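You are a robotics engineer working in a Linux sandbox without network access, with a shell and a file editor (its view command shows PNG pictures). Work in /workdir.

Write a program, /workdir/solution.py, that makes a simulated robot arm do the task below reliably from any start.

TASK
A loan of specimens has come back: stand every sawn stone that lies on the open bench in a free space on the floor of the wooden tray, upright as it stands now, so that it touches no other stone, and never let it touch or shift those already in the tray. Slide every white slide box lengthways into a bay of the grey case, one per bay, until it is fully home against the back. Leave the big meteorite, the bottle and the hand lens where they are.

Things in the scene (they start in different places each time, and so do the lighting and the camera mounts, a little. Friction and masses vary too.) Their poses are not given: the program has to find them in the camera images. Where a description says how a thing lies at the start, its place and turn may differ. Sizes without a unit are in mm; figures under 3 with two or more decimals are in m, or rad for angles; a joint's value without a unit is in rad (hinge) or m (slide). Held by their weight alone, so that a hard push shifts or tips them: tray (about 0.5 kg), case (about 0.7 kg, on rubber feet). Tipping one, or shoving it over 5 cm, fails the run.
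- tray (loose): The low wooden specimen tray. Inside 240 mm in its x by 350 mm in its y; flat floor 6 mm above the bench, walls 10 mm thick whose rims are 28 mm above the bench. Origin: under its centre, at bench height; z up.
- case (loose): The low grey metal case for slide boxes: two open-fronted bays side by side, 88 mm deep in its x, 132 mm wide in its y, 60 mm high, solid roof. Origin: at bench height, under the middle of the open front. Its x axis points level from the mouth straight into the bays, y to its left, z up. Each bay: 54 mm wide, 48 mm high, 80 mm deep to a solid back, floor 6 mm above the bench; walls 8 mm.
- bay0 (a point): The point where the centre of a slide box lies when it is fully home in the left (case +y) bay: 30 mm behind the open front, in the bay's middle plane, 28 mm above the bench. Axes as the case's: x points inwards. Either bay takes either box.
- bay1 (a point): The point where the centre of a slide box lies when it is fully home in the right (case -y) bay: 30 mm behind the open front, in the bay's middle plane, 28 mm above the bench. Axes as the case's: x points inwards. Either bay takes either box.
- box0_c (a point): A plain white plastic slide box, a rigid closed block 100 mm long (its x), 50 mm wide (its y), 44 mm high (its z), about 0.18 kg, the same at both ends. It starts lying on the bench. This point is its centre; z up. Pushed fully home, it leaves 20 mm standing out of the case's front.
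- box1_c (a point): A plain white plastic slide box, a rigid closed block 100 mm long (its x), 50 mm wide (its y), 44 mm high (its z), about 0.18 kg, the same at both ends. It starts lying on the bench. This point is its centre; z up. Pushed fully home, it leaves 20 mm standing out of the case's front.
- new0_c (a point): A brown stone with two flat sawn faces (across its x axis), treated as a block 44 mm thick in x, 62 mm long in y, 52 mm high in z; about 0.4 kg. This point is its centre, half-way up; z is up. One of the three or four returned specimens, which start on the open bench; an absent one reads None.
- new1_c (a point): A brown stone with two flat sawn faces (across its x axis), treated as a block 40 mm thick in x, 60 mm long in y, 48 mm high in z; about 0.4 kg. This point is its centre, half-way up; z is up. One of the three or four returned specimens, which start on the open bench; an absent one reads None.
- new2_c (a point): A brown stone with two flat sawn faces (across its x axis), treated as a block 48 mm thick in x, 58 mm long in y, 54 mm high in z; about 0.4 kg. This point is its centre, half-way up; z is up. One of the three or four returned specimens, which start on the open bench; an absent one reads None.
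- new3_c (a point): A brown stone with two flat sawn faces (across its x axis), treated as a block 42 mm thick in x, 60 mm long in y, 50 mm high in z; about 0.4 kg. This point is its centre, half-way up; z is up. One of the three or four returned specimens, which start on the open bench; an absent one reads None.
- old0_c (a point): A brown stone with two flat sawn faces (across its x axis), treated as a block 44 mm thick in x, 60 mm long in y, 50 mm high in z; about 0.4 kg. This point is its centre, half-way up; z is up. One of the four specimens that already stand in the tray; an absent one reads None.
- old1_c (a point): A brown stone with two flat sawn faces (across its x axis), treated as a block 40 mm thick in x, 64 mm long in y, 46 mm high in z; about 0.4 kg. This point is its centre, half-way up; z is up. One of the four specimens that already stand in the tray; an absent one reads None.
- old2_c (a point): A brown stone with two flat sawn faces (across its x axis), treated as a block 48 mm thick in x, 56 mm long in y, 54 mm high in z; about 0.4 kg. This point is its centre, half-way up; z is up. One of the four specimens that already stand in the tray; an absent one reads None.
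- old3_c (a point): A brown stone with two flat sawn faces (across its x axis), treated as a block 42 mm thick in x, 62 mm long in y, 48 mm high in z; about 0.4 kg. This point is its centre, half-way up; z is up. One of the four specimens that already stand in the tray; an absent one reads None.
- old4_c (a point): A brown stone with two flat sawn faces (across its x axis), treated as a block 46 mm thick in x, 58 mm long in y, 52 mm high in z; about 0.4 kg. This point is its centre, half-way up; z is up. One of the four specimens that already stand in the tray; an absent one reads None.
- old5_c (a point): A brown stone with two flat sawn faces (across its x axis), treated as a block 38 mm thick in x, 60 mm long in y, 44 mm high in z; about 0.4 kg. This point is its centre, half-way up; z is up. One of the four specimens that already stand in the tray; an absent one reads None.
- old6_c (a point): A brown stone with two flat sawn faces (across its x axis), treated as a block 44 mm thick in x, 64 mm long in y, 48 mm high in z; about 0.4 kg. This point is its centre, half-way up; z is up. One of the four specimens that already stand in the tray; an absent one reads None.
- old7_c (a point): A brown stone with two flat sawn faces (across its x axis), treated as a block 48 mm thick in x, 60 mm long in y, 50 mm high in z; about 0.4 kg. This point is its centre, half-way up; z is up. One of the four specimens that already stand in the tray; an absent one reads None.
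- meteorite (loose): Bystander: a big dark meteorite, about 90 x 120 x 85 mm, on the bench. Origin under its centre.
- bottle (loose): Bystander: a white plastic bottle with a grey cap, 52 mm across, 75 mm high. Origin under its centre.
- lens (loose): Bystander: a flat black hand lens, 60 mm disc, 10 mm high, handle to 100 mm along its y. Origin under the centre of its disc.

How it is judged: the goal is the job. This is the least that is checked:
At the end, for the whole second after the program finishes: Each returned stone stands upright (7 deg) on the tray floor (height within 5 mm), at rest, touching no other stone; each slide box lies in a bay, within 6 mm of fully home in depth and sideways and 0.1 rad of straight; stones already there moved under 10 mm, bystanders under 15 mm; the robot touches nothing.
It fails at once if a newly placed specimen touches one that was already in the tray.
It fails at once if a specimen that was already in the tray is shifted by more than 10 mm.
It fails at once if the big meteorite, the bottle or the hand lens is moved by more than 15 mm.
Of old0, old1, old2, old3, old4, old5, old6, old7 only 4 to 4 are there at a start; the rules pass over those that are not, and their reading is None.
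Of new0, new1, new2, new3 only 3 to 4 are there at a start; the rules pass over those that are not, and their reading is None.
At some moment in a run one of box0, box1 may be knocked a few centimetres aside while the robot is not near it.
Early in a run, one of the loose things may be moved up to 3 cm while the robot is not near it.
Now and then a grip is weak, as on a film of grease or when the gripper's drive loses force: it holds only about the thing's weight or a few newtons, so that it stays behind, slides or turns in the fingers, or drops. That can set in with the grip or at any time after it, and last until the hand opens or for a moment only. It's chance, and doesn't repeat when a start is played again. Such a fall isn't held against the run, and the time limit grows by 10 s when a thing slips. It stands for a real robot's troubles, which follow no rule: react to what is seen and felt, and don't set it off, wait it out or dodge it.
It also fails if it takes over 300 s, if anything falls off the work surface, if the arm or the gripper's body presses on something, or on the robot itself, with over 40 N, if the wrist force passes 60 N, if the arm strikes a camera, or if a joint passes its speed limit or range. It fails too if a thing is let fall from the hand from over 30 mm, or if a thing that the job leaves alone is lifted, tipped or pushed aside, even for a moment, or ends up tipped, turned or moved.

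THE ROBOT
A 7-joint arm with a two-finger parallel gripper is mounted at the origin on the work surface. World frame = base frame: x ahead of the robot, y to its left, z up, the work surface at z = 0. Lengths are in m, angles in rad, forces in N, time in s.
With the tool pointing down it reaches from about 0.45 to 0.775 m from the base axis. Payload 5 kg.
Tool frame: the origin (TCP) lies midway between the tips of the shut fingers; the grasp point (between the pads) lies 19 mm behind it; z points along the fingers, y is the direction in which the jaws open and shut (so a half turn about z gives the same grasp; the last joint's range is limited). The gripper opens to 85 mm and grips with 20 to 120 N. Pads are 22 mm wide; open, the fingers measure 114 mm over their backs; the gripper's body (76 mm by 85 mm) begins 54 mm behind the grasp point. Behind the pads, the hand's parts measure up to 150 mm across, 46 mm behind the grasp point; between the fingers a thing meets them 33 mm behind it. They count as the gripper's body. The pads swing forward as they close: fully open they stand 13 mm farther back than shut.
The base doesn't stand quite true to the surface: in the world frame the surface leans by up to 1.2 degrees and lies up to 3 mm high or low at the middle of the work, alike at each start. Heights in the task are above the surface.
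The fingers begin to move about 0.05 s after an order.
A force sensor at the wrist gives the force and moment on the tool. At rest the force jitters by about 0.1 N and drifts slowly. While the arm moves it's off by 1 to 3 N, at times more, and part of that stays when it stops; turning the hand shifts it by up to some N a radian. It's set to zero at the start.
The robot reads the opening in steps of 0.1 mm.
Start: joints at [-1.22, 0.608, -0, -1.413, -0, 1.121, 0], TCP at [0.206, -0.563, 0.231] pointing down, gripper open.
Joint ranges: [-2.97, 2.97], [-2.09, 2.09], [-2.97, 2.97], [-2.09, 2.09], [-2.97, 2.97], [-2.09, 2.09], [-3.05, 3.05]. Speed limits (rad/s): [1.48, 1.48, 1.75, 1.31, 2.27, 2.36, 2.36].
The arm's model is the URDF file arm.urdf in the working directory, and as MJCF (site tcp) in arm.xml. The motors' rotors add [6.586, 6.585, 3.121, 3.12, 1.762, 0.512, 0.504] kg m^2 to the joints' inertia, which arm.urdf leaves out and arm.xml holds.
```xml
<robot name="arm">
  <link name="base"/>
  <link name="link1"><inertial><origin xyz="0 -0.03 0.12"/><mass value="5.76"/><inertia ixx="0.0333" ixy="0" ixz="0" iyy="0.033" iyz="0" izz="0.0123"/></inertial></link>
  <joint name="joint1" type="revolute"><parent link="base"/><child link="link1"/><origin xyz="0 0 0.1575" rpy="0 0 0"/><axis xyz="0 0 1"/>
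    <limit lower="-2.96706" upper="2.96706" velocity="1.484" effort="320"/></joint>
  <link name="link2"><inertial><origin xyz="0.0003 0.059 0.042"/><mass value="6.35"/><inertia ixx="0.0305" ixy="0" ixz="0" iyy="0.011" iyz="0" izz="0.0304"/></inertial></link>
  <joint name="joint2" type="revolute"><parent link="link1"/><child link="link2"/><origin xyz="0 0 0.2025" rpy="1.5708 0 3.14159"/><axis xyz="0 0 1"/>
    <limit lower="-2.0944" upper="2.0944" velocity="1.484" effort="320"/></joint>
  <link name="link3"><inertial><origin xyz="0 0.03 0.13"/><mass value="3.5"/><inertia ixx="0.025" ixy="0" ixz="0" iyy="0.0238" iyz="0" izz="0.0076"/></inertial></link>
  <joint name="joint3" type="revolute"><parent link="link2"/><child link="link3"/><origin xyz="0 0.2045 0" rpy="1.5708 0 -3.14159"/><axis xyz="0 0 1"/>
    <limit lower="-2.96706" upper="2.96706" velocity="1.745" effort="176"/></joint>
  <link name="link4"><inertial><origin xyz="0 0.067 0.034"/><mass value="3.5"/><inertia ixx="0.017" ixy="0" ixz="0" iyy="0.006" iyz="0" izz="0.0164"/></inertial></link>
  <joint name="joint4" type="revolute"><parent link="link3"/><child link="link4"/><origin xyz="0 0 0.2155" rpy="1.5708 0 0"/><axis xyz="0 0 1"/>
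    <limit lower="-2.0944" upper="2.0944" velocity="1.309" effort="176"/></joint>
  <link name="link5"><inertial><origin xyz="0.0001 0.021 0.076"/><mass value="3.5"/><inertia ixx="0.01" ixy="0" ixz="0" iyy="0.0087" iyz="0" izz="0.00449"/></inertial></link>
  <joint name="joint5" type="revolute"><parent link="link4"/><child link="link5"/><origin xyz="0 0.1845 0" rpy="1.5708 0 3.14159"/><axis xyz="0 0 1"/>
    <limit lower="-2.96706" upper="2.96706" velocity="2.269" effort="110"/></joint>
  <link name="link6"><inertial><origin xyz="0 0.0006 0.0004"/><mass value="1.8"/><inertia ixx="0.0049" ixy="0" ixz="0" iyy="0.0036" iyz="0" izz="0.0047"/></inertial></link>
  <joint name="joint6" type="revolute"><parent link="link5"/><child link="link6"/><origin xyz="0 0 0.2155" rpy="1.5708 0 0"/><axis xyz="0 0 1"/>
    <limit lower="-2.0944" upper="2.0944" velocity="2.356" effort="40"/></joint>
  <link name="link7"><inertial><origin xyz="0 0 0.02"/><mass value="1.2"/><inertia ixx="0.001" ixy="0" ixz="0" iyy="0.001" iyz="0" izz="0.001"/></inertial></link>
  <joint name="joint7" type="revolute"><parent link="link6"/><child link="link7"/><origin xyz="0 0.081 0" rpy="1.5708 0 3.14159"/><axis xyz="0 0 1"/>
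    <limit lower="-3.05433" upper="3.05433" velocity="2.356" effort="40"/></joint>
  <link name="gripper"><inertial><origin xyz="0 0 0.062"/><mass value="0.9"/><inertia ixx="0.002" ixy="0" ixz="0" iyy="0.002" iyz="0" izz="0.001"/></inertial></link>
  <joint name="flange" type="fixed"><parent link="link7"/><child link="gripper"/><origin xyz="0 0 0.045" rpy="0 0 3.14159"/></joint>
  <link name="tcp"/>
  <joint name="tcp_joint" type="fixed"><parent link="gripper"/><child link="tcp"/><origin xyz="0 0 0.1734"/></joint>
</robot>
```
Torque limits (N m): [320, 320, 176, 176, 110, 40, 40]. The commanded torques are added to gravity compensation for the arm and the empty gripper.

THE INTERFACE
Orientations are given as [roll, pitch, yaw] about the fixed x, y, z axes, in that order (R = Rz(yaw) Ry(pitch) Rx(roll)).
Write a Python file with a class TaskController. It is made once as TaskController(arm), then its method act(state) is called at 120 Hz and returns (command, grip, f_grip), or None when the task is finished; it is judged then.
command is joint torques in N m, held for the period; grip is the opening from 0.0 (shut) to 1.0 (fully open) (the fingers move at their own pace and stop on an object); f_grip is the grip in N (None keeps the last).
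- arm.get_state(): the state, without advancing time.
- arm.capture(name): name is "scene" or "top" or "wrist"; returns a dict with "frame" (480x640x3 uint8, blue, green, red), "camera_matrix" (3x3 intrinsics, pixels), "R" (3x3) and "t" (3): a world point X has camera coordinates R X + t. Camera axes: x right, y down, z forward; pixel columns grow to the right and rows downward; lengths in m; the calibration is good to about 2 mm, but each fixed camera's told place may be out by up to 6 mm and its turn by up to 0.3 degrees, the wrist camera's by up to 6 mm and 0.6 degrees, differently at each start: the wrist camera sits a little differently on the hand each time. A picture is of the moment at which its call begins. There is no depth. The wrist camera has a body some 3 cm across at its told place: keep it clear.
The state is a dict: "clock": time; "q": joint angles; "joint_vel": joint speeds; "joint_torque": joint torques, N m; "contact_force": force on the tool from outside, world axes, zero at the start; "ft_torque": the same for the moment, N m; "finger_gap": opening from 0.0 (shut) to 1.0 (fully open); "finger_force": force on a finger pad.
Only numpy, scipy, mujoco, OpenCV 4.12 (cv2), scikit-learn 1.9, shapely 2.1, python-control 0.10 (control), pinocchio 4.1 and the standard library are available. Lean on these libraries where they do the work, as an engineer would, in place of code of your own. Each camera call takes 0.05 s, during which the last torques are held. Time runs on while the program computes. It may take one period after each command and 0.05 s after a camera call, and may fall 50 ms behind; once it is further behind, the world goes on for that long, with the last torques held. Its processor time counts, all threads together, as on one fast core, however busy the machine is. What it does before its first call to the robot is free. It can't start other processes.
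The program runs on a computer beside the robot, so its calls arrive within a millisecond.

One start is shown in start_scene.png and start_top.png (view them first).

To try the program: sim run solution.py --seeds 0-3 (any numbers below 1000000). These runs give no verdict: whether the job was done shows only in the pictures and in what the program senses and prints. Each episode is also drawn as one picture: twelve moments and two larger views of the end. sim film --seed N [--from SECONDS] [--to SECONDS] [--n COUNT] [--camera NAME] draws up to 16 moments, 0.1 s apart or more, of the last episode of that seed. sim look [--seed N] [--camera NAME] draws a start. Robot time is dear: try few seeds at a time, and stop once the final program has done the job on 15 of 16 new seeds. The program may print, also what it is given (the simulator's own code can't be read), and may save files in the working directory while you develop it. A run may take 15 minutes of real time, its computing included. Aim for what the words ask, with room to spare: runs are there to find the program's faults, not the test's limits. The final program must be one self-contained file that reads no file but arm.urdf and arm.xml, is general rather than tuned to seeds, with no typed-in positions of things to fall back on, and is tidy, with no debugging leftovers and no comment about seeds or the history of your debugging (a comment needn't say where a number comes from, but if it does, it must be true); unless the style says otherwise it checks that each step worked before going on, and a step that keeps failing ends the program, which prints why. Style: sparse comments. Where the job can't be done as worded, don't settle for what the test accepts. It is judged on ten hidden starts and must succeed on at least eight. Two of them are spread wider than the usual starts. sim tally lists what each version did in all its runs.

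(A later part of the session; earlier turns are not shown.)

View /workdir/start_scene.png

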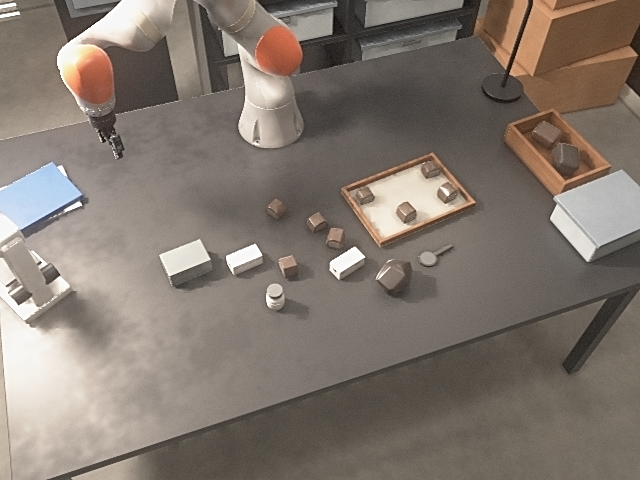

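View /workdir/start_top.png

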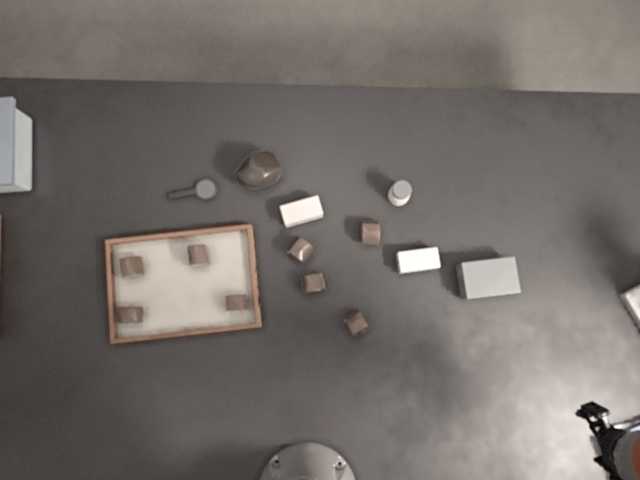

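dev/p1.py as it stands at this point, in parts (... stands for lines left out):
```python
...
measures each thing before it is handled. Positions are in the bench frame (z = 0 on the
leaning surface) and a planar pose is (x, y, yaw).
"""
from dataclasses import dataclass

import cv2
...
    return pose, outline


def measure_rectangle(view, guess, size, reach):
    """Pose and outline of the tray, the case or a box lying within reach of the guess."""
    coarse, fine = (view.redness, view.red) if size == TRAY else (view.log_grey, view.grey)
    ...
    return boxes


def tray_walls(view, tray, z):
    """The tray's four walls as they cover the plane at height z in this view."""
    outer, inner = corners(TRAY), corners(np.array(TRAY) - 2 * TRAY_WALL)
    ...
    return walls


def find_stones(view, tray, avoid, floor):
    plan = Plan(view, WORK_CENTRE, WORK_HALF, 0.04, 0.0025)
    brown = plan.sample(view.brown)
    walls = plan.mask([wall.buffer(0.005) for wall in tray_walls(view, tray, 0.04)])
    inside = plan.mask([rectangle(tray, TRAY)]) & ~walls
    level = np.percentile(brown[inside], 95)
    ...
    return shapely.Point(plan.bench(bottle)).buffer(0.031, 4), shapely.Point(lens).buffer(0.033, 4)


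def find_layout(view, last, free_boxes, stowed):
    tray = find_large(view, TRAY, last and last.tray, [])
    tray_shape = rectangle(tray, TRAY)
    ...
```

```bash
cd /workdir; cat > dev/p2.py <<'E'


# ---------------------------------------------------------------- stones from the wrist camera

# Rough outline of a sawn face, as shares of the stone's length and height.
PROFILE = np.array([[0.31, 0], [0.5, 0.3], [0.45, 0.72], [0.21, 1], [-0.21, 1], [-0.45, 0.72], [-0.5, 0.3], [-0.31, 0]])
USUAL_STONE = np.array([0.044, 0.057, 0.050])


@dataclass(eq=False)
class Stone:
    pose: np.ndarray
    size: np.ndarray
    floor: float
    axis_known: bool = False
    upright: bool = True
    spot: np.ndarray = None  # where the top camera sees it

    @property
    def shape(self):
        return rectangle(self.pose, self.size)


class Silhouette:
    """A stone's convex outline in one view; `clear` marks the points that nothing else adjoins."""

    def __init__(self, view, centre, floor, obstacles):
        self.view, z = view, floor + 0.027
        plan = Plan(view, (*centre[:2], 0), 0.08, z, 0.001)
        points = plan.bench(np.indices(2 * plan.middle + 1).T)
        near = np.linalg.norm(points - centre[:2], axis=-1)
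        slant = distance(view.centre, centre) / (view.centre[2] - z)
        usable = (near < 0.052 + 0.025 * slant) & view.sees(view.project(at_height(points, z)))
        usable &= ~plan.mask([shadow(view, o.shape, o.height, z).buffer(0.003) for o in obstacles]) | (near < 0.018)
        core = usable & (near < 0.018)
        brown, redness = plan.sample(view.brown), plan.sample(view.redness)
        if core.sum() < 300 or np.percentile(redness[core], 75) < 0.05:
            raise StepFailed("the wrist camera sees no stone where one was expected")
        share = np.maximum(brown / np.percentile(brown[core], 65), 0.7 * redness / 0.16)
        body = cv2.morphologyEx(((share > 0.5) & usable).astype(np.uint8), cv2.MORPH_OPEN, disc(3))
        labels = cv2.connectedComponents(body)[1]
        body = labels == np.bincount(labels[core], minlength=2)[1:].argmax() + 1
        if body.sum() < 700:
            raise StepFailed("the wrist camera sees too little of a stone")
        # Sawn faces and facets seen edge-on lose their colour, but their edges stay sharp.
        edges = cv2.Canny(np.clip(80 * plan.sample(view.log_grey) + 240, 0, 255).astype(np.uint8), 12, 22, L2gradient=True)
        fringe = (edges > 0) & usable & (cv2.dilate(body.astype(np.uint8), disc(int(5 + 14 * slant))) > 0)
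        labels = cv2.connectedComponents((fringe | body).astype(np.uint8))[1]
        hull = cv2.convexHull(np.argwhere(labels == labels[body][0])[:, ::-1].astype(np.int32))[:, 0]
        self.points = at_height(plan.bench(hull), z)
        self.clear = cv2.erode(usable.astype(np.uint8), disc(2))[hull[:, 1], hull[:, 0]] > 0
        self.tint = np.percentile(redness[core], 65)

    def footprint(self):
        centre, size, angle = cv2.minAreaRect((1000 * self.points[:, :2]).astype(np.float32))
        return np.r_[np.array(centre) / 1000, np.radians(angle)], np.r_[np.array(size) / 1000, STONE[2]]

    def planes(self):
        """Rows (n, d) of planes n . x = d through the camera that touch the stone, n pointing outwards."""
        angles = np.arange(32) * np.pi / 16
        outward = np.c_[np.cos(angles), np.sin(angles), 0 * angles]
        touch = (self.points @ outward.T).argmax(axis=0)
        normals = np.cross(self.points[touch] - self.view.centre, np.cross((0, 0, 1), outward))
        normals /= np.linalg.norm(normals, axis=1, keepdims=True)
        return np.c_[normals, normals @ self.view.centre][self.clear[touch]]


def fit_stone(planes, start, floor, lying=False):
    """Misfit and (x, y, yaw, thickness, length, height) of a stone standing, or lying on a sawn face."""
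    unit = np.array([(x, y, z) for x in (-0.5, 0.5) for y, z in PROFILE])
    if lying:
        unit += (0.5, 0, -0.5)

    def errors(p):
        local = (unit * p[3:])[:, ::-1 if lying else 1]
        vertices = at_height(to_bench(p[:3], local[:, :2]), local[:, 2] + floor)
        return 1000 * np.r_[(planes[:, :3] @ vertices.T).max(axis=1) - planes[:, 3], 0.7 * (p[3:] - USUAL_STONE)]

    fit = least_squares(errors, np.r_[start, USUAL_STONE], x_scale=(1, 1, 30, 1, 1, 1),
                        loss="soft_l1", f_scale=1.5, max_nfev=12)
    return fit.cost / len(planes), fit.x


def identify_stone(silhouettes, pose, floor):
    planes = np.vstack([s.planes() for s in silhouettes])
    fits = [fit_stone(planes, offset(pose, yaw=yaw), floor) for yaw in (0, np.pi / 2)]
    best = min(fits, key=lambda fit: fit[0])[1]
    return Stone(best[:3], best[3:], floor, axis_known=True)


def box_at_bay(view, mouth):
    """Pose of a box that lies in, or lined up with, the bay with this mouth; None if there is none."""
    stub = (0.016, BOX[1], 0.047)
    found = search_rectangles(view, view.log_grey, stub, offset(mouth, -0.065), (0.06, 0.014),
                              mouth[2] + 0.06 * np.arange(-3, 4), 0.001)
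    for score, end in found[:10]:
        pose = offset(end, (BOX[0] - stub[0]) / 2)
        x = to_local(mouth, pose[:2])[0]
        size = (*BOX[:2], BOX[2] + (FLOOR if x > 0.002 else 0))
        fit = score > 0.25 and fit_rectangle(view, view.grey, pose, size, up_to=min(BOX[0] / 2, -x - 0.003))
        if fit and np.abs(fit[1].errors(fit[0])).mean() < 1.5:
            nose = to_local(mouth, offset(fit[0], BOX[0] / 2)[:2])
            if nose[0] > -0.03 and abs(nose[1]) < 0.015:
                return fit[0]
    return None


def held_box(view, pose, rise):
    """(x, y, yaw, rise, pitch) of the box in the hand, from its nose and sides; None if it is far off."""
    state = np.r_[pose, 0, 0]
    for reach in (14, 10):
        outline = Outline(view, view.grey, state[:3], (*BOX[:2], BOX[2] + rise), reach)
        outline.sides.pop(2, None)
        if len(outline.sides) < 3:
            return None
        state = least_squares(lambda s: outline.errors(s[:3], *s[3:]), state, x_scale=(1, 1, 20, 1, 20)).x
    return state + (0, 0, 0, rise, 0)
E
cat > dev/p3.py <<'E'


# ---------------------------------------------------------------- planning

REACH = (0.425, 0.790)
GRASP_Z = 0.012  # TCP height above what the grasped thing stands on
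MAX_GAP = 0.085
FINGER = 0.0145
PAD = 0.022


@dataclass
class Obstacle:
    shape: shapely.Polygon
    height: float
    penalty: float  # how much worse than open bench it is to carry something over it


def within_reach(xy):
    radius = np.linalg.norm(np.asarray(xy)[..., :2], axis=-1)
    return (radius > REACH[0]) & (radius < REACH[1])


def hand_parts(gap):
    """(size in tool x and y, height of the underside above the TCP) of fingers, linkage and body."""
    return [((PAD + 0.003, gap + 2 * FINGER), 0.002), ((0.030, gap + 0.044), 0.038),
            ((0.040, gap + 0.066), 0.046), ((0.080, max(0.130, gap + 0.066)), 0.070)]


def hand_clearance(pose, z, gap, obstacles):
    return min([0.05] + [rectangle(pose, size).distance(o.shape) - np.sqrt(rectangle(pose, size).intersection(o.shape).area)
                         for size, above in hand_parts(gap) for o in obstacles if o.height > z + above])


def choose_grasp(centre, width, z, shifts, obstacles):
    """The roomiest (room, pose, gap) for jaws that close along the y axis of the pose `centre`."""
    near = [o for o in obstacles if o.shape.distance(shapely.Point(centre[:2])) < 0.12]
    options = []
    for shift in shifts:
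        pose = offset(centre, shift)
        for play in (0.011, 0.008, 0.005, 0.0035):
            gap = min(width + 2 * play, MAX_GAP)
            room = min(play, hand_clearance(pose, z, gap, near)) if within_reach(pose) else -1.0
            options.append((room - 0.3 * abs(shift), room, pose, gap))
    return max(options, key=lambda option: option[0])[1:]


def box_distance(centres, halves, centre, half):
    gap = np.abs(centres - centre) - halves - half
    return np.linalg.norm(np.maximum(gap, 0), axis=-1) + np.minimum(gap.max(axis=-1), 0)


def free_places(tray, standing, tall, count):
    """Poses on the tray floor for `count` stones, spread for the most room; returns (room, pose) pairs."""
    inner = np.array(TRAY[:2]) / 2 - TRAY_WALL
    x, y, across = (g.ravel() for g in np.meshgrid(np.arange(-0.09, 0.091, 0.004), np.arange(-0.144, 0.145, 0.004), (0, 1)))
    keep = within_reach(to_bench(tray, np.c_[x, y]))
    centres, across = np.c_[x, y][keep], across[keep]

    def halves(hx, hy):
        return np.where(across[:, None], (hy, hx), (hx, hy))

    def bounds(shape):
        local = to_local(tray, shape.exterior.coords)
        return (local.max(axis=0) + local.min(axis=0)) / 2, np.ptp(local, axis=0) / 2

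    body = halves(STONE[0] / 2, STONE[1] / 2)
    fingers = halves(STONE[0] / 2 + FINGER + 0.005, 0.014)
    base = (inner - np.abs(centres) - np.maximum(body, fingers)).min(axis=1)
    base = np.minimum(2 * base + 0.002, 0.03)
    for shape in standing:
        base = np.minimum(base, box_distance(centres, body, *bounds(shape)))
        base = np.minimum(base, box_distance(centres, fingers, *bounds(shape)) - 0.004)
    for shape in tall:
        base = np.minimum(base, box_distance(centres, halves(0.062, 0.02), *bounds(shape)) + 0.005)

    def beside(i):
        return np.min([box_distance(centres, body, centres[i], body[i]),
                       box_distance(centres, fingers, centres[i], body[i]),
                       box_distance(centres, body, centres[i], fingers[i])], axis=0) + 0.002

    best, rng = (-np.inf, []), np.random.default_rng(0)
    for _ in range(10):
        chosen, limits = [], []
        lean = 0.04 * centres @ rng.normal(size=2)
        for _ in range(count):
            chosen.append((np.minimum(np.min([base] + limits, axis=0), 0.010) * 10 + lean - 0.003 * across).argmax())
            limits.append(beside(chosen[-1]))
        for k in list(range(count)) * 3:
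            chosen[k] = (np.min([base] + limits[:k] + limits[k + 1:], axis=0) - 0.001 * across).argmax()
            limits[k] = beside(chosen[k])
        rooms = [min([base[i]] + [limit[i] for j, limit in enumerate(limits) if j != k]) for k, i in enumerate(chosen)]
        if min(rooms) + 0.1 * sum(rooms) > best[0]:
            best = (min(rooms) + 0.1 * sum(rooms), [(r, offset(tray, *centres[i], across[i] * np.pi / 2)) for r, i in zip(rooms, chosen)])
    return best[1]


def plan_carry(start, goal, size, floors, obstacles):
    """Tool poses and heights of the load's underside: low, and round things rather than over them."""
    step, low = 0.008, np.array([0.05, -0.76])
    grid = low + step * np.indices((95, 191)).transpose(1, 2, 0)
    radius = max(np.hypot(*size[:2]) / 2, size[1] / 2 + FINGER)
    cost = np.where(within_reach(grid), 1.0, 1e4)
    for penalty in {o.penalty for o in obstacles}:
        for low_lying in (False, True):
            group = [o.shape for o in obstacles if o.penalty == penalty and (o.height < 0.03) == low_lying]
            if group:
                taken = shapely.contains_xy(shapely.union_all(group).buffer(step / 2, 2), *grid.transpose(2, 0, 1))
                apart = step * ndimage.distance_transform_edt(~taken)
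                cost += penalty * np.clip(((0.03 if low_lying else radius + 0.014) - apart) / 0.035, 0, 1.5)
    index = np.arange(cost.size).reshape(cost.shape)
    moves = [(1, 0), (0, 1), (1, 1), (1, -1), (2, 1), (2, -1), (1, 2), (1, -2)]
    a = np.concatenate([index[:-2, 2:-2].ravel()] * len(moves))
    b = np.concatenate([index[:-2, 2:-2].ravel() + i * cost.shape[1] + j for i, j in moves])
    lengths = np.repeat(np.hypot(*np.transpose(moves)), len(a) // len(moves))
    graph = sparse.csr_matrix((lengths * (cost.flat[a] + cost.flat[b]), (a, b)), shape=(cost.size,) * 2)
    first, node = (index[tuple(np.round((p[:2] - low) / step).astype(int))] for p in (start, goal))
    before = dijkstra(graph, directed=False, indices=first, return_predecessors=True)[1]
    route = [goal[:2]]
    while before[node] >= 0 and before[node] != first:
        node = before[node]
        route.append(grid.reshape(-1, 2)[node])
    line = shapely.LineString([start[:2]] + route[::-1])
    count = max(8, int(line.length / 0.005))
    xy = shapely.get_coordinates(shapely.line_interpolate_point(line, np.linspace(0, 1, count), normalized=True))
    trend = np.linspace(start[:2], goal[:2], count)
    bend = np.pad(xy - trend, ((12, 12), (0, 0)), mode="reflect", reflect_type="odd")
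    xy = trend + ndimage.gaussian_filter1d(bend, 3, axis=0)[12:-12]

    tall = shapely.union_all([o.shape for o in obstacles if o.height > 0.03])
    freedom = np.clip(shapely.distance(shapely.points(xy), tall) - radius, 0.002, 0.03)
    share = np.r_[0, np.cumsum(ndimage.gaussian_filter1d(freedom, 3)[1:])]
    poses = np.c_[xy, start[2] + (goal[2] - start[2]) * share / share[-1]]

    heights = np.full(count, 0.016 + max(floors))
    for part, above in [(size, -GRASP_Z)] + hand_parts(size[1]):
        swept = np.array([rectangle(pose, part) for pose in poses])
        for o in obstacles:
            close = shapely.distance(swept, o.shape) < 0.007
            heights[close] = np.maximum(heights[close], o.height + 0.014 - GRASP_Z - above)
    heights = ndimage.maximum_filter1d(heights, 5)
    apart = 0.005 * np.abs(np.subtract.outer(np.arange(count), np.arange(count)))
    return poses, (heights - 0.9 * apart).max(axis=1)


def free_bench_spot(near, size, obstacles):
    """The closest pose with the turn of `near` that has open bench all round it."""
    taken = shapely.union_all([o.shape for o in obstacles])
    xy = WORK_CENTRE[:2] + 0.02 * (np.indices((21, 41)).reshape(2, -1).T - (10, 20))
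    free = within_reach(0.95 * xy) & within_reach(1.05 * xy)
    free &= shapely.distance(shapely.points(xy), taken) > max(size[:2]) / 2 + 0.04
    if not free.any():
        raise StepFailed("there is no free bench to put a thing aside on")
    return np.r_[min(xy[free], key=lambda p: distance(p, near)), near[2]]


# ---------------------------------------------------------------- the arm

DT = 1 / 120
JOINT_RANGE = np.array([2.9, 2.05, 2.9, 2.075, 2.9, 1.85, 2.98])
JOINT_SPEED = 0.78 * np.array([1.48, 1.48, 1.75, 1.31, 2.27, 2.36, 2.36])
TORQUE_LIMIT = np.array([320, 320, 176, 176, 110, 40, 40])
SHOULDER, UPPER_ARM, FOREARM, HAND = 0.36, 0.42, 0.40, 0.2994
SAFE_Z = 0.115  # TCP height that clears everything on the bench


def tool_down(yaw):
    return Rotation.from_euler("xyz", np.stack(np.broadcast_arrays(np.pi, 0, yaw), axis=-1))


class Arm:
    """Computed-torque tracking; every motion is a generator that yields once per period."""

    def __init__(self):
        self.model = mujoco.MjModel.from_xml_path("arm.xml")
        self.model.opt.gravity[:] = 0
        self.model.opt.disableflags |= mujoco.mjtDisableBit.mjDSBL_CONSTRAINT
        self.data = mujoco.MjData(self.model)
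        self.rig = Rig()
        self.zero_turn = self.forward(np.zeros(7))[1]
        self.target = None
        self.speed, self.acceleration, self.bias = np.zeros((3, 7))
        self.opening, self.squeeze = 1.0, 40.0
        self.coasting = False
        self.forces = deque(maxlen=16)

    def sense(self, state):
        self.clock = state["clock"]
        self.q, self.qd = np.array(state["q"]), np.array(state["joint_vel"])
        self.gap = MAX_GAP * state["finger_gap"]
        self.forces.append(np.asarray(state["contact_force"]) @ self.rig.bench_turn)
        if self.target is None:
            self.target = self.q.copy()

    def command(self):
        error = self.target - self.q
        self.data.qpos[:], self.data.qvel[:] = self.q, self.qd
        self.data.qacc[:] = self.acceleration + 625 * error + 45 * (self.speed - self.qd)
        if self.coasting:
            self.data.qacc[:] = 0
        mujoco.mj_inverse(self.model, self.data)
        torque = self.data.qfrc_inverse + self.bias
        push = np.zeros(7)
        mujoco.mj_mulM(self.model, self.data, push, np.clip(error, -0.002, 0.002))
        self.bias = self.bias + 3000 * DT * push
        return np.clip(torque, -TORQUE_LIMIT, TORQUE_LIMIT), self.opening, self.squeeze

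    def force(self, samples=4):
        return np.mean(list(self.forces)[-samples:], axis=0)

    def forward(self, q):
        self.data.qpos[:] = q
        mujoco.mj_kinematics(self.model, self.data)
        to_bench_axes = self.rig.bench_turn.T
        return (to_bench_axes @ (self.data.site("tcp").xpos - self.rig.bench_shift),
                to_bench_axes @ self.data.site("tcp").xmat.reshape(3, 3))

    def where(self):
        """Planar pose and height of the commanded TCP."""
        p, R = self.forward(self.target)
        return np.r_[p[:2], np.arctan2(R[1, 0], R[0, 0])], p[2]

    def inverse(self, positions, turns):
        """Elbow-up joints with joint 3 at zero, and whether each row is within the joint ranges."""
        R = self.rig.bench_turn @ turns.as_matrix().reshape(-1, 3, 3)
        wrist = np.atleast_2d(positions) @ self.rig.bench_turn.T + self.rig.bench_shift - HAND * R[:, :, 2]
        out, up = np.hypot(wrist[:, 0], wrist[:, 1]), wrist[:, 2] - SHOULDER
        cosine = (out ** 2 + up ** 2 - UPPER_ARM ** 2 - FOREARM ** 2) / (2 * UPPER_ARM * FOREARM)
        bend = np.arccos(np.clip(cosine, -1, 1))
        q1 = np.arctan2(wrist[:, 1], wrist[:, 0])
        q2 = np.arctan2(out, up) - np.arctan2(FOREARM * np.sin(bend), UPPER_ARM + FOREARM * np.cos(bend))
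        forearm = Rotation.from_euler("ZY", np.c_[q1, q2 + bend])
        hand = (forearm.inv() * Rotation.from_matrix(R @ self.zero_turn.T)).as_euler("ZYZ")
        q = np.c_[q1, q2, 0 * q1, -bend, hand]
        return q, np.all(np.abs(q) < JOINT_RANGE, axis=1) & (bend > 0.3)

    def wait(self, seconds):
        end = self.clock + seconds
        while self.clock < end:
            yield

    def coast(self):
        """Leave only the steady torque on, so that the arm stays put while the program computes."""
        self.coasting = True
        yield
        self.coasting = False

    def play(self, joints, seconds, ramp, until=None):
        """Follow joint waypoints, taking at least `seconds` for each leg; True if `until` cut it short."""
        yield from self.wait(0.03)
        legs = np.maximum(seconds, (np.abs(np.diff(joints, axis=0)) / JOINT_SPEED).max(axis=1))
        knots = np.r_[0, np.cumsum(legs + 1e-6)]
        window = np.hanning(int(ramp / DT) + 2)
        times = np.arange(-len(window) * DT, knots[-1] + (len(window) + 1) * DT, DT)
        q = np.transpose([np.convolve(np.interp(times, knots, j), window / window.sum(), "valid") for j in joints.T])
        speed = np.gradient(q, DT, axis=0)
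        acceleration = np.gradient(speed, DT, axis=0)
        start, stopped = self.clock, False
        while (i := int(round((self.clock - start) / DT))) < len(q) and not stopped:
            self.target, self.speed, self.acceleration = q[i], speed[i], acceleration[i]
            yield
            stopped = until is not None and until()
        self.target = self.q.copy() if stopped else joints[-1]
        self.speed, self.acceleration = np.zeros((2, 7))
        return stopped

    def swing(self, goal):
        travel = np.abs(goal - self.target).max()
        yield from self.play(np.array([self.target, goal]), 0.15, np.clip(0.25 + travel, 0.3, 0.55))

    def trace(self, poses, heights, speed, until=None, ramp=0.25):
        points = np.c_[poses[:, :2], heights]
        joints, valid = self.inverse(points, tool_down(poses[:, 2]))
        if not valid.all() or np.abs(np.diff(joints, axis=0)).max() > 1:
            raise StepFailed("a move would leave the arm's reach")
        seconds = np.maximum(np.linalg.norm(np.diff(points, axis=0), axis=1) / speed, np.abs(np.diff(poses[:, 2])) / 1.3)
        return (yield from self.play(joints, seconds, ramp, until))

    def line(self, pose=None, z=None, speed=0.2, until=None):
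        here, height = self.where()
        pose = here if pose is None else np.r_[pose[:2], here[2] + wrap(pose[2] - here[2])]
        heights = np.linspace(height, height if z is None else z, 12)
        return (yield from self.trace(np.linspace(here, pose, 12), heights, speed, until, 0.3 if speed > 0.1 else 0.2))

    def rise(self):
        if self.where()[1] < SAFE_Z - 0.005:
            yield from self.line(z=SAFE_Z, speed=0.3)

    def hover(self, pose):
        joints, valid = self.inverse(np.r_[pose[:2], SAFE_Z], tool_down(pose[2]))
        if not valid[0]:
            raise StepFailed("a place is out of the arm's reach")
        yield from self.rise()
        yield from self.swing(joints[0])

    def feel(self, direction, limit):
        """A test that the force along `direction` has grown by `limit` from its present value."""
        rest = self.force(8)
        return lambda: (self.force() - rest) @ direction > limit

    def set_jaws(self, gap, squeeze=40.0):
        self.opening, self.squeeze = float(np.clip(gap / MAX_GAP, 0, 1)), squeeze

    def await_jaws(self):
        yield from self.wait(0.1)
        for _ in range(20):
            before = self.gap
            yield from self.wait(0.1)
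            if abs(self.gap - before) < 0.0003:
                return
E
cat > dev/p4.py <<'E'


# ---------------------------------------------------------------- the job

UP = np.array([0.0, 0.0, 1.0])
TIME_LIMIT = 292.0
MAX_FAILURES = 5
HOME_TOLERANCE = 0.0025
LAUNCH_GAP = 0.010  # between a lined-up box and the case
REAR_GRIP = 0.036  # behind a box's centre; lets it go half-way in beside a box that is home
FEED_DEPTH = 0.051


class TaskController:
    def __init__(self, arm):
        self.robot, self.arm = arm, Arm()
        self.job = self.run()
        self.layout = self.tray = self.case = self.tray_spot = None
        self.top_shift = np.zeros(2)
        self.stones, self.old_places = [], None
        self.in_bay = [None, None]
        self.bays_known = False
        self.load_floor = None

    def act(self, state):
        self.arm.sense(state)
        try:
            next(self.job)
        except StopIteration:
            return None
        return self.arm.command()

    def run(self):
        arm = self.arm
        self.parked = arm.q.copy()
        camera = View(self.robot.capture("wrist"), arm.rig, True)
        p, R = arm.forward(arm.q)
        self.lens_place, self.lens_turn, self.lens_matrix = (camera.centre - p) @ R, camera.R @ R, camera.K
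        for step in (self.calibrate, self.next_stone, self.next_box, self.check_all):
            failures = 0
            while True:
                try:
                    if (yield from step()):
                        break
                    failures = 0
                except StepFailed as reason:
                    failures += 1
                    print(f"{arm.clock:.0f} s: {reason}")
                    yield from self.let_go()
                if failures >= MAX_FAILURES or arm.clock > TIME_LIMIT:
                    print(f"Giving up in {step.__name__}: " + ("it keeps failing." if failures >= MAX_FAILURES else "out of time."))
                    return
        print(f"Done after {arm.clock:.0f} s.")

    # ---- looking

    def picture(self, name):
        yield from self.arm.wait(0.12)
        yield from self.arm.coast()
        return View(self.robot.capture(name), self.arm.rig, name == "wrist")

    def look_at(self, target, radius, height, leans=((0, 0),), yaws=None, tilt=0.5):
        """Take a wrist picture from target + height * (lean, 1), by the shortest move that frames `radius` (x, y)."""
        arm = self.arm
        if yaws is None:
            yaws = arm.where()[0][2] + np.arange(16) * np.pi / 8
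        lean = np.repeat(np.array(leans, float), len(yaws), axis=0)
        turns = Rotation.from_rotvec(tilt * np.cross(UP, at_height(lean, 0))) * tool_down(np.tile(yaws, len(leans)))
        ray = at_height(lean, 1.0)
        tcp = target + height * ray - turns.apply(self.lens_place)
        extra = np.maximum(SAFE_Z + 0.06 * turns.apply((0, 1, 0))[:, 2].__abs__() - tcp[:, 2], 0)[:, None]
        joints, valid = arm.inverse(tcp + extra * ray, turns)
        for edge in ((radius, 0, 0), (-radius, 0, 0), (0, radius, 0), (0, -radius, 0)):
            pixel = turns.inv().apply(edge - (height + extra) * ray) @ self.lens_turn.T @ self.lens_matrix.T
            pixel = pixel[:, :2] / pixel[:, 2:]
            valid &= np.all((pixel > 5) & (pixel < (2 * self.lens_matrix[0, 2] - 5, FINGER_ROW)), axis=1)
        if not valid.any():
            raise StepFailed("the wrist camera cannot get a view that is needed")
        yield from arm.rise()
        arm.set_jaws(MAX_GAP)
        yield from arm.swing(min(joints[valid], key=lambda q: np.linalg.norm((q - arm.target) / JOINT_SPEED)))
        return (yield from self.picture("wrist"))

    def survey(self):
        yield from self.arm.rise()
        if np.abs(self.parked - self.arm.target).max() > 0.01:
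            yield from self.arm.swing(np.r_[self.parked[:6], np.clip(self.arm.target[6], -1.5, 1.5)])
        view = yield from self.picture("top")
        stowed = [rectangle(box, BOX) for box in self.in_bay if box is not None]
        self.layout = find_layout(view, self.layout, 2 - len(stowed), stowed)

    def corrected(self, spot):
        return np.r_[spot[:2] + self.top_shift, spot[2:]]

    def calibrate(self):
        arm = self.arm
        yield from self.survey()
        case, tray = self.layout.case, self.layout.tray
        facing = np.arctan2(case[1], case[0])
        sightings = []
        case_views = [(facing + yaw, turn(facing) @ lean) for yaw, lean in
                      ((-1.6, (0, 0)), (-1.0, (-0.3, 0)), (0, (-0.05, -0.3)), (0.8, (-0.05, 0.3)), (1.6, (0, 0)))]
        tray_views = [(tray[2], (0.1, 0)), (tray[2], (-0.15, 0.1)), (tray[2] + np.pi / 2, (0, 0))]
        for pose, size, height, views in ((case, CASE, 0.28, case_views), (tray, TRAY, 0.42, tray_views)):
            outlines = []
            for yaw, lean in views:
                try:
                    view = yield from self.look_at(np.r_[pose[:2], size[2]], 0.06, height, [lean], [yaw], tilt=1.0)
                    pose, outline = measure_rectangle(view, pose, size, 0.045)
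                    outlines.append(outline)
                except StepFailed:
                    continue
            if len(outlines) < len(views) - 1:
                raise StepFailed("too few good views to calibrate the wrist camera")
            sightings.append((pose, outlines))
        yield from arm.wait(0.1)
        yield from arm.coast()
        rig, (self.case, self.tray), rms = calibrate(sightings)
        if rms > 1.2:
            raise StepFailed(f"the wrist views disagree by {rms:.1f} pixels")
        arm.rig = rig
        yield from self.survey()
        shifts = [measured[:2] - now[:2] for measured, now, first in
                  ((self.case, self.layout.case, case), (self.tray, self.layout.tray, tray)) if distance(now, first) < 0.007]
        if not shifts:
            raise StepFailed("the case and the tray both moved during calibration")
        self.top_shift = np.mean(shifts, axis=0)
        if distance(self.layout.tray, tray) < 0.007:
            self.tray_spot = self.layout.tray
        return True

    def obstacles(self, but=None):
        """Everything on the bench, except the stone or box at `but`."""
        layout = self.layout
        found = [Obstacle(wall, TRAY[2], 5) for wall in tray_walls(self.tray)]
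        found += [Obstacle(rectangle(self.corrected(layout.case), CASE), CASE[2], 8)]
        for shape, height in ((layout.meteorite, 0.088), (layout.bottle, 0.075), (layout.lens, 0.011)):
            found.append(Obstacle(shapely.transform(shape, lambda xy: xy + self.top_shift), height, 25))
        movable = [Obstacle(rectangle(self.corrected(box), BOX), BOX[2], 8) for box in layout.boxes]
        movable += [Obstacle(rectangle(box, BOX), BOX[2] + FLOOR, 8) for box in self.in_bay if box is not None]
        movable += [Obstacle(s.shape, s.floor + STONE[2], 25 if s.floor else 8) for s in self.stones]
        for spot in self.unmeasured():
            floor = self.floor_at(spot)
            movable.append(Obstacle(shapely.Point(self.corrected(spot)).buffer(0.032, 4), floor + STONE[2], 25 if floor else 8))
        return found + [o for o in movable if but is None or distance(o.shape.centroid.coords[0], but) > 0.025]

    def floor_at(self, spot):
        inside = np.abs(to_local(self.layout.tray, spot[:2])) < np.array(TRAY[:2]) / 2 - TRAY_WALL
        return FLOOR if inside.all() else 0.0

    def unmeasured(self):
        return [spot for spot in self.layout.stones if not any(s.spot is spot for s in self.stones)]

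    def measure_stone(self, centre, floor, with_axis):
        others = self.obstacles(but=centre)
        for _ in range(3):
            view = yield from self.look_at(np.r_[centre[:2], floor + 0.027], 0.05, 0.23)
            silhouettes = [Silhouette(view, centre, floor, others)]
            pose, size = silhouettes[0].footprint()
            centre, moved = pose, distance(pose, centre)
            if moved < 0.012:
                break
        if not with_axis:
            return Stone(pose, size, floor)
        for yaw in (0, np.pi / 2):
            lean = 0.7 * turn(pose[2] + yaw)[:, 0]
            view = yield from self.look_at(np.r_[pose[:2], floor + 0.027], 0.05, 0.21, [lean, -lean])
            silhouettes.append(Silhouette(view, pose, floor, others))
        return identify_stone(silhouettes, pose, floor)

    def update_stones(self):
        """Survey, keep what has not moved, and measure the tray and the stones in it afresh where needed."""
        yield from self.survey()
        layout, kept = self.layout, []
        for spot in layout.stones:
            for stone in self.stones:
                if distance(self.corrected(spot), stone.pose) < 0.012 and (stone.spot is None or distance(spot, stone.spot) < 0.0045):
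                    stone.spot = spot
                    kept.append(stone)
        self.stones = kept
        if self.tray_spot is None or np.abs((layout.tray - self.tray_spot) * (1, 1, 0.2)).max() > 0.0025:
            guess = self.corrected(layout.tray)
            view = yield from self.look_at(np.r_[guess[:2], TRAY[2]], 0.06, 0.42, yaws=guess[2] + np.array([0, np.pi]))
            self.tray, self.tray_spot = measure_rectangle(view, guess, TRAY, 0.03)[0], layout.tray
        while unknown := [spot for spot in self.unmeasured() if self.floor_at(spot)]:
            spot = min(unknown, key=lambda s: distance(s, self.arm.where()[0]))
            stone = yield from self.measure_stone(self.corrected(spot), FLOOR, False)
            stone.spot = spot
            self.stones.append(stone)
        if sum(s.floor > 0 for s in self.stones) < OLD_STONES:
            raise StepFailed("fewer stones are seen in the tray than stood there")

    def update_bays(self):
        guess = self.corrected(self.layout.case)
        yaws = guess[2] + np.array([0, 0.4, -0.4])
        view = yield from self.look_at(np.r_[guess[:2], CASE[2]], 0.05, 0.22, yaws=yaws[:1])
        self.case = measure_rectangle(view, guess, CASE, 0.02)[0]
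        view = yield from self.look_at(np.r_[offset(self.case, -0.09)[:2], CASE[2]], 0.05, 0.22, yaws=yaws[:1])
        self.in_bay = [box_at_bay(view, self.mouth(bay)) for bay in (0, 1)]
        self.bays_known = True

    def mouth(self, bay):
        return offset(self.case, -CASE[0] / 2, BAY_Y[bay])

    def depth(self, bay):
        return to_local(self.mouth(bay), self.in_bay[bay][:2])[0] + BOX[0] / 2

    # ---- handling

    def descend(self, pose, z, gap):
        arm = self.arm
        yield from arm.rise()
        arm.set_jaws(gap)
        yield from arm.hover(pose)
        yield from arm.await_jaws()
        if (yield from arm.line(z=z + 0.06, until=arm.feel(UP, 10))) or \
                (yield from arm.line(z=z, speed=0.07, until=arm.feel(UP, 7))):
            raise StepFailed("the fingers met something on the way down")

    def grip(self, pose, floor, gap, widths):
        arm = self.arm
        yield from self.descend(pose, floor + GRASP_Z, gap)
        arm.set_jaws(0, 70.0)
        self.load_floor, self.release_gap = floor, gap
        yield from arm.await_jaws()
        self.load_width = arm.gap
        if not widths[0] < arm.gap < widths[1]:
            raise StepFailed(f"the jaws closed to {1000 * arm.gap:.0f} mm, which is not the expected width")
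        self.release_gap = min(gap, arm.gap + 0.010)

    def load_lost(self):
        return self.arm.gap < self.load_width - 0.004

    def let_go(self):
        """Lower whatever is in the hand until it rests, open the jaws and rise."""
        arm = self.arm
        if self.load_floor is not None:
            rest = self.load_floor + GRASP_Z
            yield from arm.wait(0.1)
            if not self.load_lost() and arm.where()[1] > rest + 0.001:
                landed = arm.where()[1] > rest + 0.008 and (yield from arm.line(z=rest + 0.005, speed=0.06, until=arm.feel(UP, 6)))
                if not landed:
                    yield from arm.line(z=rest - 0.003, speed=0.015, until=arm.feel(UP, 4))
            arm.set_jaws(self.release_gap)
            self.load_floor = None
            yield from arm.await_jaws()
            yield from arm.line(z=arm.where()[1] + 0.045, speed=0.1)
        yield from arm.rise()

    def transfer(self, grasp, gap, goal, size, floors, widths, obstacles):
        """Pick a thing up with the tool at `grasp` and set it down with the tool at `goal`, either way round."""
        arm = self.arm
        facing = [np.arctan2(p[1], p[0]) for p in (grasp, goal)]
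        options = [(wrap(facing[0] - grasp[2] + a), wrap(facing[1] - goal[2] + b)) for a in (0, np.pi) for b in (0, np.pi)]
        options = [o for o in options if max(map(abs, o)) < 2.4]
        twist = min(options, key=lambda o: abs(facing[0] - o[0] - facing[1] + o[1]) + 0.3 * abs(o[0] - arm.target[6]))
        grasp, goal = (np.r_[p[:2], f - t] for p, f, t in zip((grasp, goal), facing, twist))
        yield from arm.coast()
        poses, heights = plan_carry(grasp, goal, size, floors, obstacles)
        yield from self.grip(grasp, floors[0], gap, widths)
        yield from self.picture("wrist")
        yield from arm.line(z=heights[0] + GRASP_Z, speed=0.08, until=self.load_lost)
        yield from self.picture("wrist")
        rest = arm.force(8)
        stopped = self.load_lost() or (yield from arm.trace(
            poses, heights + GRASP_Z, 0.2, lambda: self.load_lost() or np.linalg.norm(arm.force() - rest) > 14, ramp=0.3))
        if stopped:
            raise StepFailed("the load slipped out of the fingers" if self.load_lost() else "the load met something")
        yield from self.picture("wrist")
        self.load_floor = floors[1]
        yield from self.let_go()

    # ---- stones

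    def next_stone(self):
        yield from self.update_stones()
        waiting = [spot for spot in self.layout.stones if not self.floor_at(spot)]
        if not waiting:
            return True
        for spot in sorted(waiting, key=lambda s: distance(s, self.tray)):
            self.stones = [s for s in self.stones if s.spot is not spot]
            stone = yield from self.measure_stone(self.corrected(spot), 0.0, True)
            stone.spot = spot
            self.stones.append(stone)
            obstacles = self.obstacles(but=stone.pose)
            room, grasp, gap = choose_grasp(offset(stone.pose, yaw=np.pi / 2), stone.size[0] + 0.002, GRASP_Z, (0, 0.005, -0.005), obstacles)
            if room > 0.002:
                break
        else:
            raise StepFailed("no stone has room for the fingers")
        yield from self.arm.wait(0.1)
        yield from self.arm.coast()
        places = free_places(self.tray, [s.shape for s in self.stones if s.floor],
                             [o.shape for o in obstacles if o.height > 0.07], len(waiting))
        room, place = max(places, key=lambda p: (p[0] > 0.006, distance(p[1], stone.pose)))
        if room < 0.004:
            raise StepFailed("there is no free space left in the tray")
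        self.stones.remove(stone)
        shift = distance(grasp, stone.pose)
        yield from self.transfer(grasp, gap, offset(place, yaw=np.pi / 2), (STONE[1] + 2 * shift, stone.size[0] + 0.002),
                                 (0.0, FLOOR), (0.037, 0.0505), obstacles)
        self.stones.append((yield from self.measure_stone(place, FLOOR, False)))
        return False

    # ---- boxes

    def next_box(self):
        if self.bays_known is None:
            yield from self.survey()
        yield from self.update_bays()
        for bay in (0, 1):
            if self.in_bay[bay] is not None and self.depth(bay) < BAY_DEPTH - HOME_TOLERANCE:
                yield from (self.push_home(bay) if self.depth(bay) > 0.04 else self.feed(bay))
                return False
        if all(box is not None for box in self.in_bay):
            return True
        yield from self.line_up()
        return False

    def line_up(self):
        yield from self.survey()
        options = []
        for box in map(self.corrected, self.layout.boxes):
            obstacles = self.obstacles(but=box)
            room = choose_grasp(box, BOX[1], GRASP_Z, (0, 0.012, -0.012), obstacles)[0]
            for bay in (0, 1):
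                if self.in_bay[bay] is None:
                    goal = offset(self.mouth(bay), -LAUNCH_GAP - BOX[0] / 2)
                    lane = rectangle(offset(goal, -0.012), (0.09, 0.104))
                    free = min(lane.distance(o.shape) for o in obstacles if o.shape.distance(rectangle(self.case, CASE)) > 0 or o.height < FLOOR + BOX[2])
                    options.append((min(room, 0.006) + min(free, 0.006) - 0.001 * distance(box, goal), free, box, goal))
        if not options:
            raise StepFailed("the top camera does not see a box that is missing from the case")
        _, free, box, goal = max(options, key=lambda option: option[0])
        view = yield from self.look_at(np.r_[box[:2], BOX[2]], 0.06, 0.23)
        box = measure_rectangle(view, box, BOX, 0.045)[0]
        obstacles = self.obstacles(but=box)
        room, grasp, gap = choose_grasp(box, BOX[1], GRASP_Z, (0, 0.012, -0.012), obstacles)
        if room < 0.001:
            raise StepFailed("there is no room for the fingers beside a box")
        yield from self.transfer(grasp, gap, goal, (BOX[0], BOX[1]), (0.0, 0.0), (0.047, 0.053), obstacles)

    def feed(self, bay):
        """Grip the lined-up box near its rear end and feed it half-way into the bay."""
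        arm, mouth, box = self.arm, self.mouth(bay), self.in_bay[bay]
        yield from self.grip(offset(box, -REAR_GRIP), 0.0, BOX[1] + 0.012, (0.047, 0.053))
        lying = held_box((yield from self.picture("wrist")), box, 0.0)
        lift = FLOOR + 0.002
        yield from arm.line(z=GRASP_Z + lift, speed=0.04)
        lifted = held_box((yield from self.picture("wrist")), box, lift)
        if lying is None or lifted is None or abs((lifted - lying) @ (0, 0, 0, 1, -BOX[0] / 2) - lift) > 0.0015:
            raise StepFailed("the box sagged in the fingers")
        tool = arm.where()[0]
        in_hand = np.r_[to_local(lifted[:3], tool[:2]), tool[2] - lifted[2]]
        start = min(self.depth(bay), -0.005)
        yield from arm.line(offset(mouth, start - BOX[0] / 2 + in_hand[0], *in_hand[1:]), speed=0.04)
        yield from arm.wait(0.15)
        blocked = arm.feel(-np.r_[turn(mouth[2])[:, 0], 0], 3.5)
        if (yield from arm.line(offset(mouth, FEED_DEPTH - BOX[0] / 2 + in_hand[0], *in_hand[1:]), speed=0.025, until=blocked)):
            yield from arm.line(offset(arm.where()[0], -0.008), speed=0.03)
            raise StepFailed("the box caught on the case")
        self.load_floor = FLOOR
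        yield from self.let_go()

    def push_home(self, bay):
        arm, mouth = self.arm, self.mouth(bay)
        behind = -BOX[0] - PAD / 2
        yield from self.descend(offset(mouth, self.depth(bay) + behind - 0.008), 0.016, 0.0)
        yield from arm.wait(0.15)
        firm = arm.feel(-np.r_[turn(mouth[2])[:, 0], 0], 4.0)
        if not (yield from arm.line(offset(mouth, BAY_DEPTH + behind - 0.004), speed=0.025, until=firm)):
            yield from arm.line(offset(mouth, BAY_DEPTH + behind + 0.0015), speed=0.008, until=firm)
        yield from arm.line(offset(arm.where()[0], -0.008), speed=0.05)

    def check_all(self):
        yield from self.update_stones()
        return True
E
python - <<'E'
s=open('/workdir/dev/p1.py').read()
s=s.replace("from dataclasses","from collections import deque\nfrom dataclasses")
a=s.index("def tray_walls"); b=s.index("def find_stones")
s=s[:a]+'''def tray_walls(tray):
    outer, inner = corners(TRAY), corners(np.array(TRAY) - 2 * TRAY_WALL)
    return [shapely.Polygon(to_bench(tray, [outer[i - 1], outer[i], inner[i], inner[i - 1]])) for i in range(4)]


def shadow(view, shape, height, z):
    """What a prism standing on the bench covers of the plane at height z, as this view sees it."""
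    foot = np.array(shape.exterior.coords) - view.centre[:2]
    scales = [(view.centre[2] - z) / (view.centre[2] - level) for level in (0, height)]
    return shapely.MultiPoint(view.centre[:2] + np.vstack([foot * scale for scale in scales])).convex_hull


'''+s[b:]
s=s.replace("[wall.buffer(0.005) for wall in tray_walls(view, tray, 0.04)]","[shadow(view, wall, TRAY[2], 0.04).buffer(0.004) for wall in tray_walls(tray)]")
open('/workdir/dev/p1.py','w').write(s)
E
cat dev/p[1-4].py > solution.py
cat > dev/wrap.py <<'E'

# ======== development recorder
import pickle as _pk, time as _tm, traceback as _tb
np.set_printoptions(precision=4,suppress=True,linewidth=170)
_Base=TaskController; _REC={'log':[],'shots':[],'calls':[]}; _C=[None]
def _spy(name,show=None):
    f=globals()[name]
    def g(*a,**k):
        t=_tm.process_time()
        r=f(*a,**k); _REC['calls'].append((name,_C[0].arm.clock,_slim(a),_slim(r),_tm.process_time()-t))
        if show: print(f'  {_C[0].arm.clock:.1f} {name}',show(r,*a))
        return r
    globals()[name]=g
def _slim(x):
    if isinstance(x,View): return ('view',x.shot['i'])
    if isinstance(x,np.ndarray): return x if x.size<5000 else None
    if isinstance(x,(list,tuple)): return [_slim(y) for y in x]
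    if isinstance(x,dict): return {k:_slim(v) for k,v in x.items() if k!='frame'}
    if isinstance(x,(Obstacle,Stone,Layout,Rig,Outline,Silhouette)): return _slim(vars(x))
    return x if isinstance(x,(int,float,str,type(None),shapely.Geometry,np.generic)) else None
_spy('calibrate',lambda r,*a:(r[0].params,round(r[2],2)))
_spy('identify_stone',lambda r,*a:(r.pose,r.size,r.upright))
_spy('find_layout'); _spy('plan_carry',lambda r,*a:(len(r[1]),round(r[1].max(),3))); _spy('free_places',lambda r,*a:np.array([p[0] for p in r]))
_spy('held_box',lambda r,*a:r); _spy('measure_rectangle'); _spy('box_at_bay',lambda r,v,m:None if r is None else np.r_[to_local(m,r[:2])+(.05,0),r[2]-m[2]])
_si=Silhouette.__init__
def _si2(self,*a):
    _REC['calls'].append(('sil',_C[0].arm.clock,_slim(a),None,0)); _si(self,*a)
Silhouette.__init__=_si2
class _R:
    def __init__(s,r): s.r=r
    def capture(s,n):
        c=dict(s.r.capture(n)); c['i']=len(_REC['shots']); c['name']=n; c['clock']=_C[0].arm.clock; c['rig']=_C[0].arm.rig.params; c['gap']=_C[0].arm.gap; c['tcp']=_C[0].arm.forward(_C[0].arm.q); _REC['shots'].append(c); return c
class TaskController(_Base):
    def __init__(s,arm): super().__init__(_R(arm)); _C[0]=s
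    def act(s,st):
        try: r=super().act(st)
        except Exception: print(_tb.format_exc()); r=None
        a=s.arm
        if r is not None:
            p=a.forward(a.q)[0]; _REC['log'].append(np.r_[st['clock'],p,st['contact_force'],a.gap,st['finger_force'],a.opening,st['ft_torque'],a.target-a.q])
        else:
            n='dev/rec_%d.pkl'%(_tm.time()*100%1e8); _REC['log']=np.array(_REC['log']); _pk.dump(_REC,open(n,'wb')); print(n)
        return r
E
cat > dev/go.sh <<'E'
cd /workdir; cat solution.py dev/wrap.py > dev/rec.py; sim run dev/rec.py --seeds $1
E
time bash dev/go.sh 0
```

```text
seed 0: stopped at 175.92 s: the program stopped with an error, or used up its computing time (175.92 s, 2.22 s of it while the program computed)
  peaks (forces smoothed over 0.04 s; joint_speed as a share of its limit): {'wrist_N': 24.36, 'joint_speed': 0.78}
  printed:
    Traceback (most recent call last):
      File "/workdir/dev/rec.py", line 1260, in act
        n='dev/rec_%d.pkl'%(_tm.time()*100%1e8); _REC['log']=np.array(_REC['log']); _pk.dump(_REC,open(n,'wb')); print(n)
                                                                                    ~~~~~~~~^^^^^^^^^^^^^^^^^^^
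    OSError: [Errno 27] File too large
      12.9 calibrate (array([-0.0045, -0.0073, -0.0068,  0.0028,  0.0024, -0.0022, -0.0195, -0.0012, -0.0012]), 0.42)
      24.5 identify_stone (array([0.5841, 0.0801, 1.4967]), array([0.0452, 0.059 , 0.044 ]), True)
      24.6 free_places [0.0284 0.03   0.026  0.026 ]
      24.8 plan_carry (74, np.float64(0.042))
      41.5 identify_stone (array([ 0.6125, -0.0202,  0.8584]), array([0.0469, 0.06  , 0.0489]), True)
      41.6 free_places [0.03  0.026 0.026]
      41.8 plan_carry (88, np.float64(0.042))
      59.2 identify_stone (array([ 0.5563, -0.1459,  0.8603]), array([0.0577, 0.0547, 0.0365]), True)
      59.4 free_places [0.03   0.0259]
      59.5 plan_carry (101, np.float64(0.042))
    63 s: the jaws closed to 60 mm, which is not the expected width
      70.7 identify_stone (array([ 0.5549, -0.1458,  2.4992]), array([0.0456, 0.0595, 0.0495]), True)
      70.8 free_places [0.03   0.0259]
      70.9 plan_carry (99, np.float64(0.042))
    86 s: the wrist camera sees too little of a stone
      92.2 identify_stone (array([ 0.696 , -0.1612,  2.4554]), array([0.0518, 0.0592, 0.0506]), True)
      92.3 free_places [0.03]
      92.3 plan_carry (87, np.float64(0.042))
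      107.7 box_at_bay [ 0.092  -0.0098 -0.0078]
      107.7 box_at_bay None
      111.0 plan_carry (87, np.float64(0.064))
      122.7 box_at_bay None
      122.7 box_at_bay [-0.0094  0.0004  0.0094]
      125.6 held_box [ 0.4995 -0.3311  0.0701 -0.0021 -0.0024]
      126.2 held_box [ 0.4995 -0.331   0.0701  0.0055  0.0012]
      132.9 box_at_bay None
      132.9 box_at_bay [ 0.0482  0.0001 -0.0004]
      140.8 box_at_bay None
      140.8 box_at_bay [0.08   0.0001 0.0003]
      143.8 plan_carry (24, np.float64(0.016))
      153.9 box_at_bay [-0.0094 -0.0004 -0.0008]
      153.9 box_at_bay [ 0.0801 -0.0006 -0.0184]
      156.8 held_box [ 0.4952 -0.2696  0.0724 -0.0023  0.0014]
      157.4 held_box [ 0.4951 -0.2696  0.0725  0.0053  0.0016]
      164.2 box_at_bay [0.048  0.0002 0.0067]
      164.2 box_at_bay [ 0.08    0.0004 -0.0105]
      172.2 box_at_bay [0.08   0.0001 0.0121]
      172.2 box_at_bay [ 0.0801  0.0002 -0.0143]
    Done after 176 s.
seed 0 drawn, picture: /workdir/pics/film_4_0.png
1 run

real	3m21.579s
user	0m0.023s
sys	0m0.008s
```

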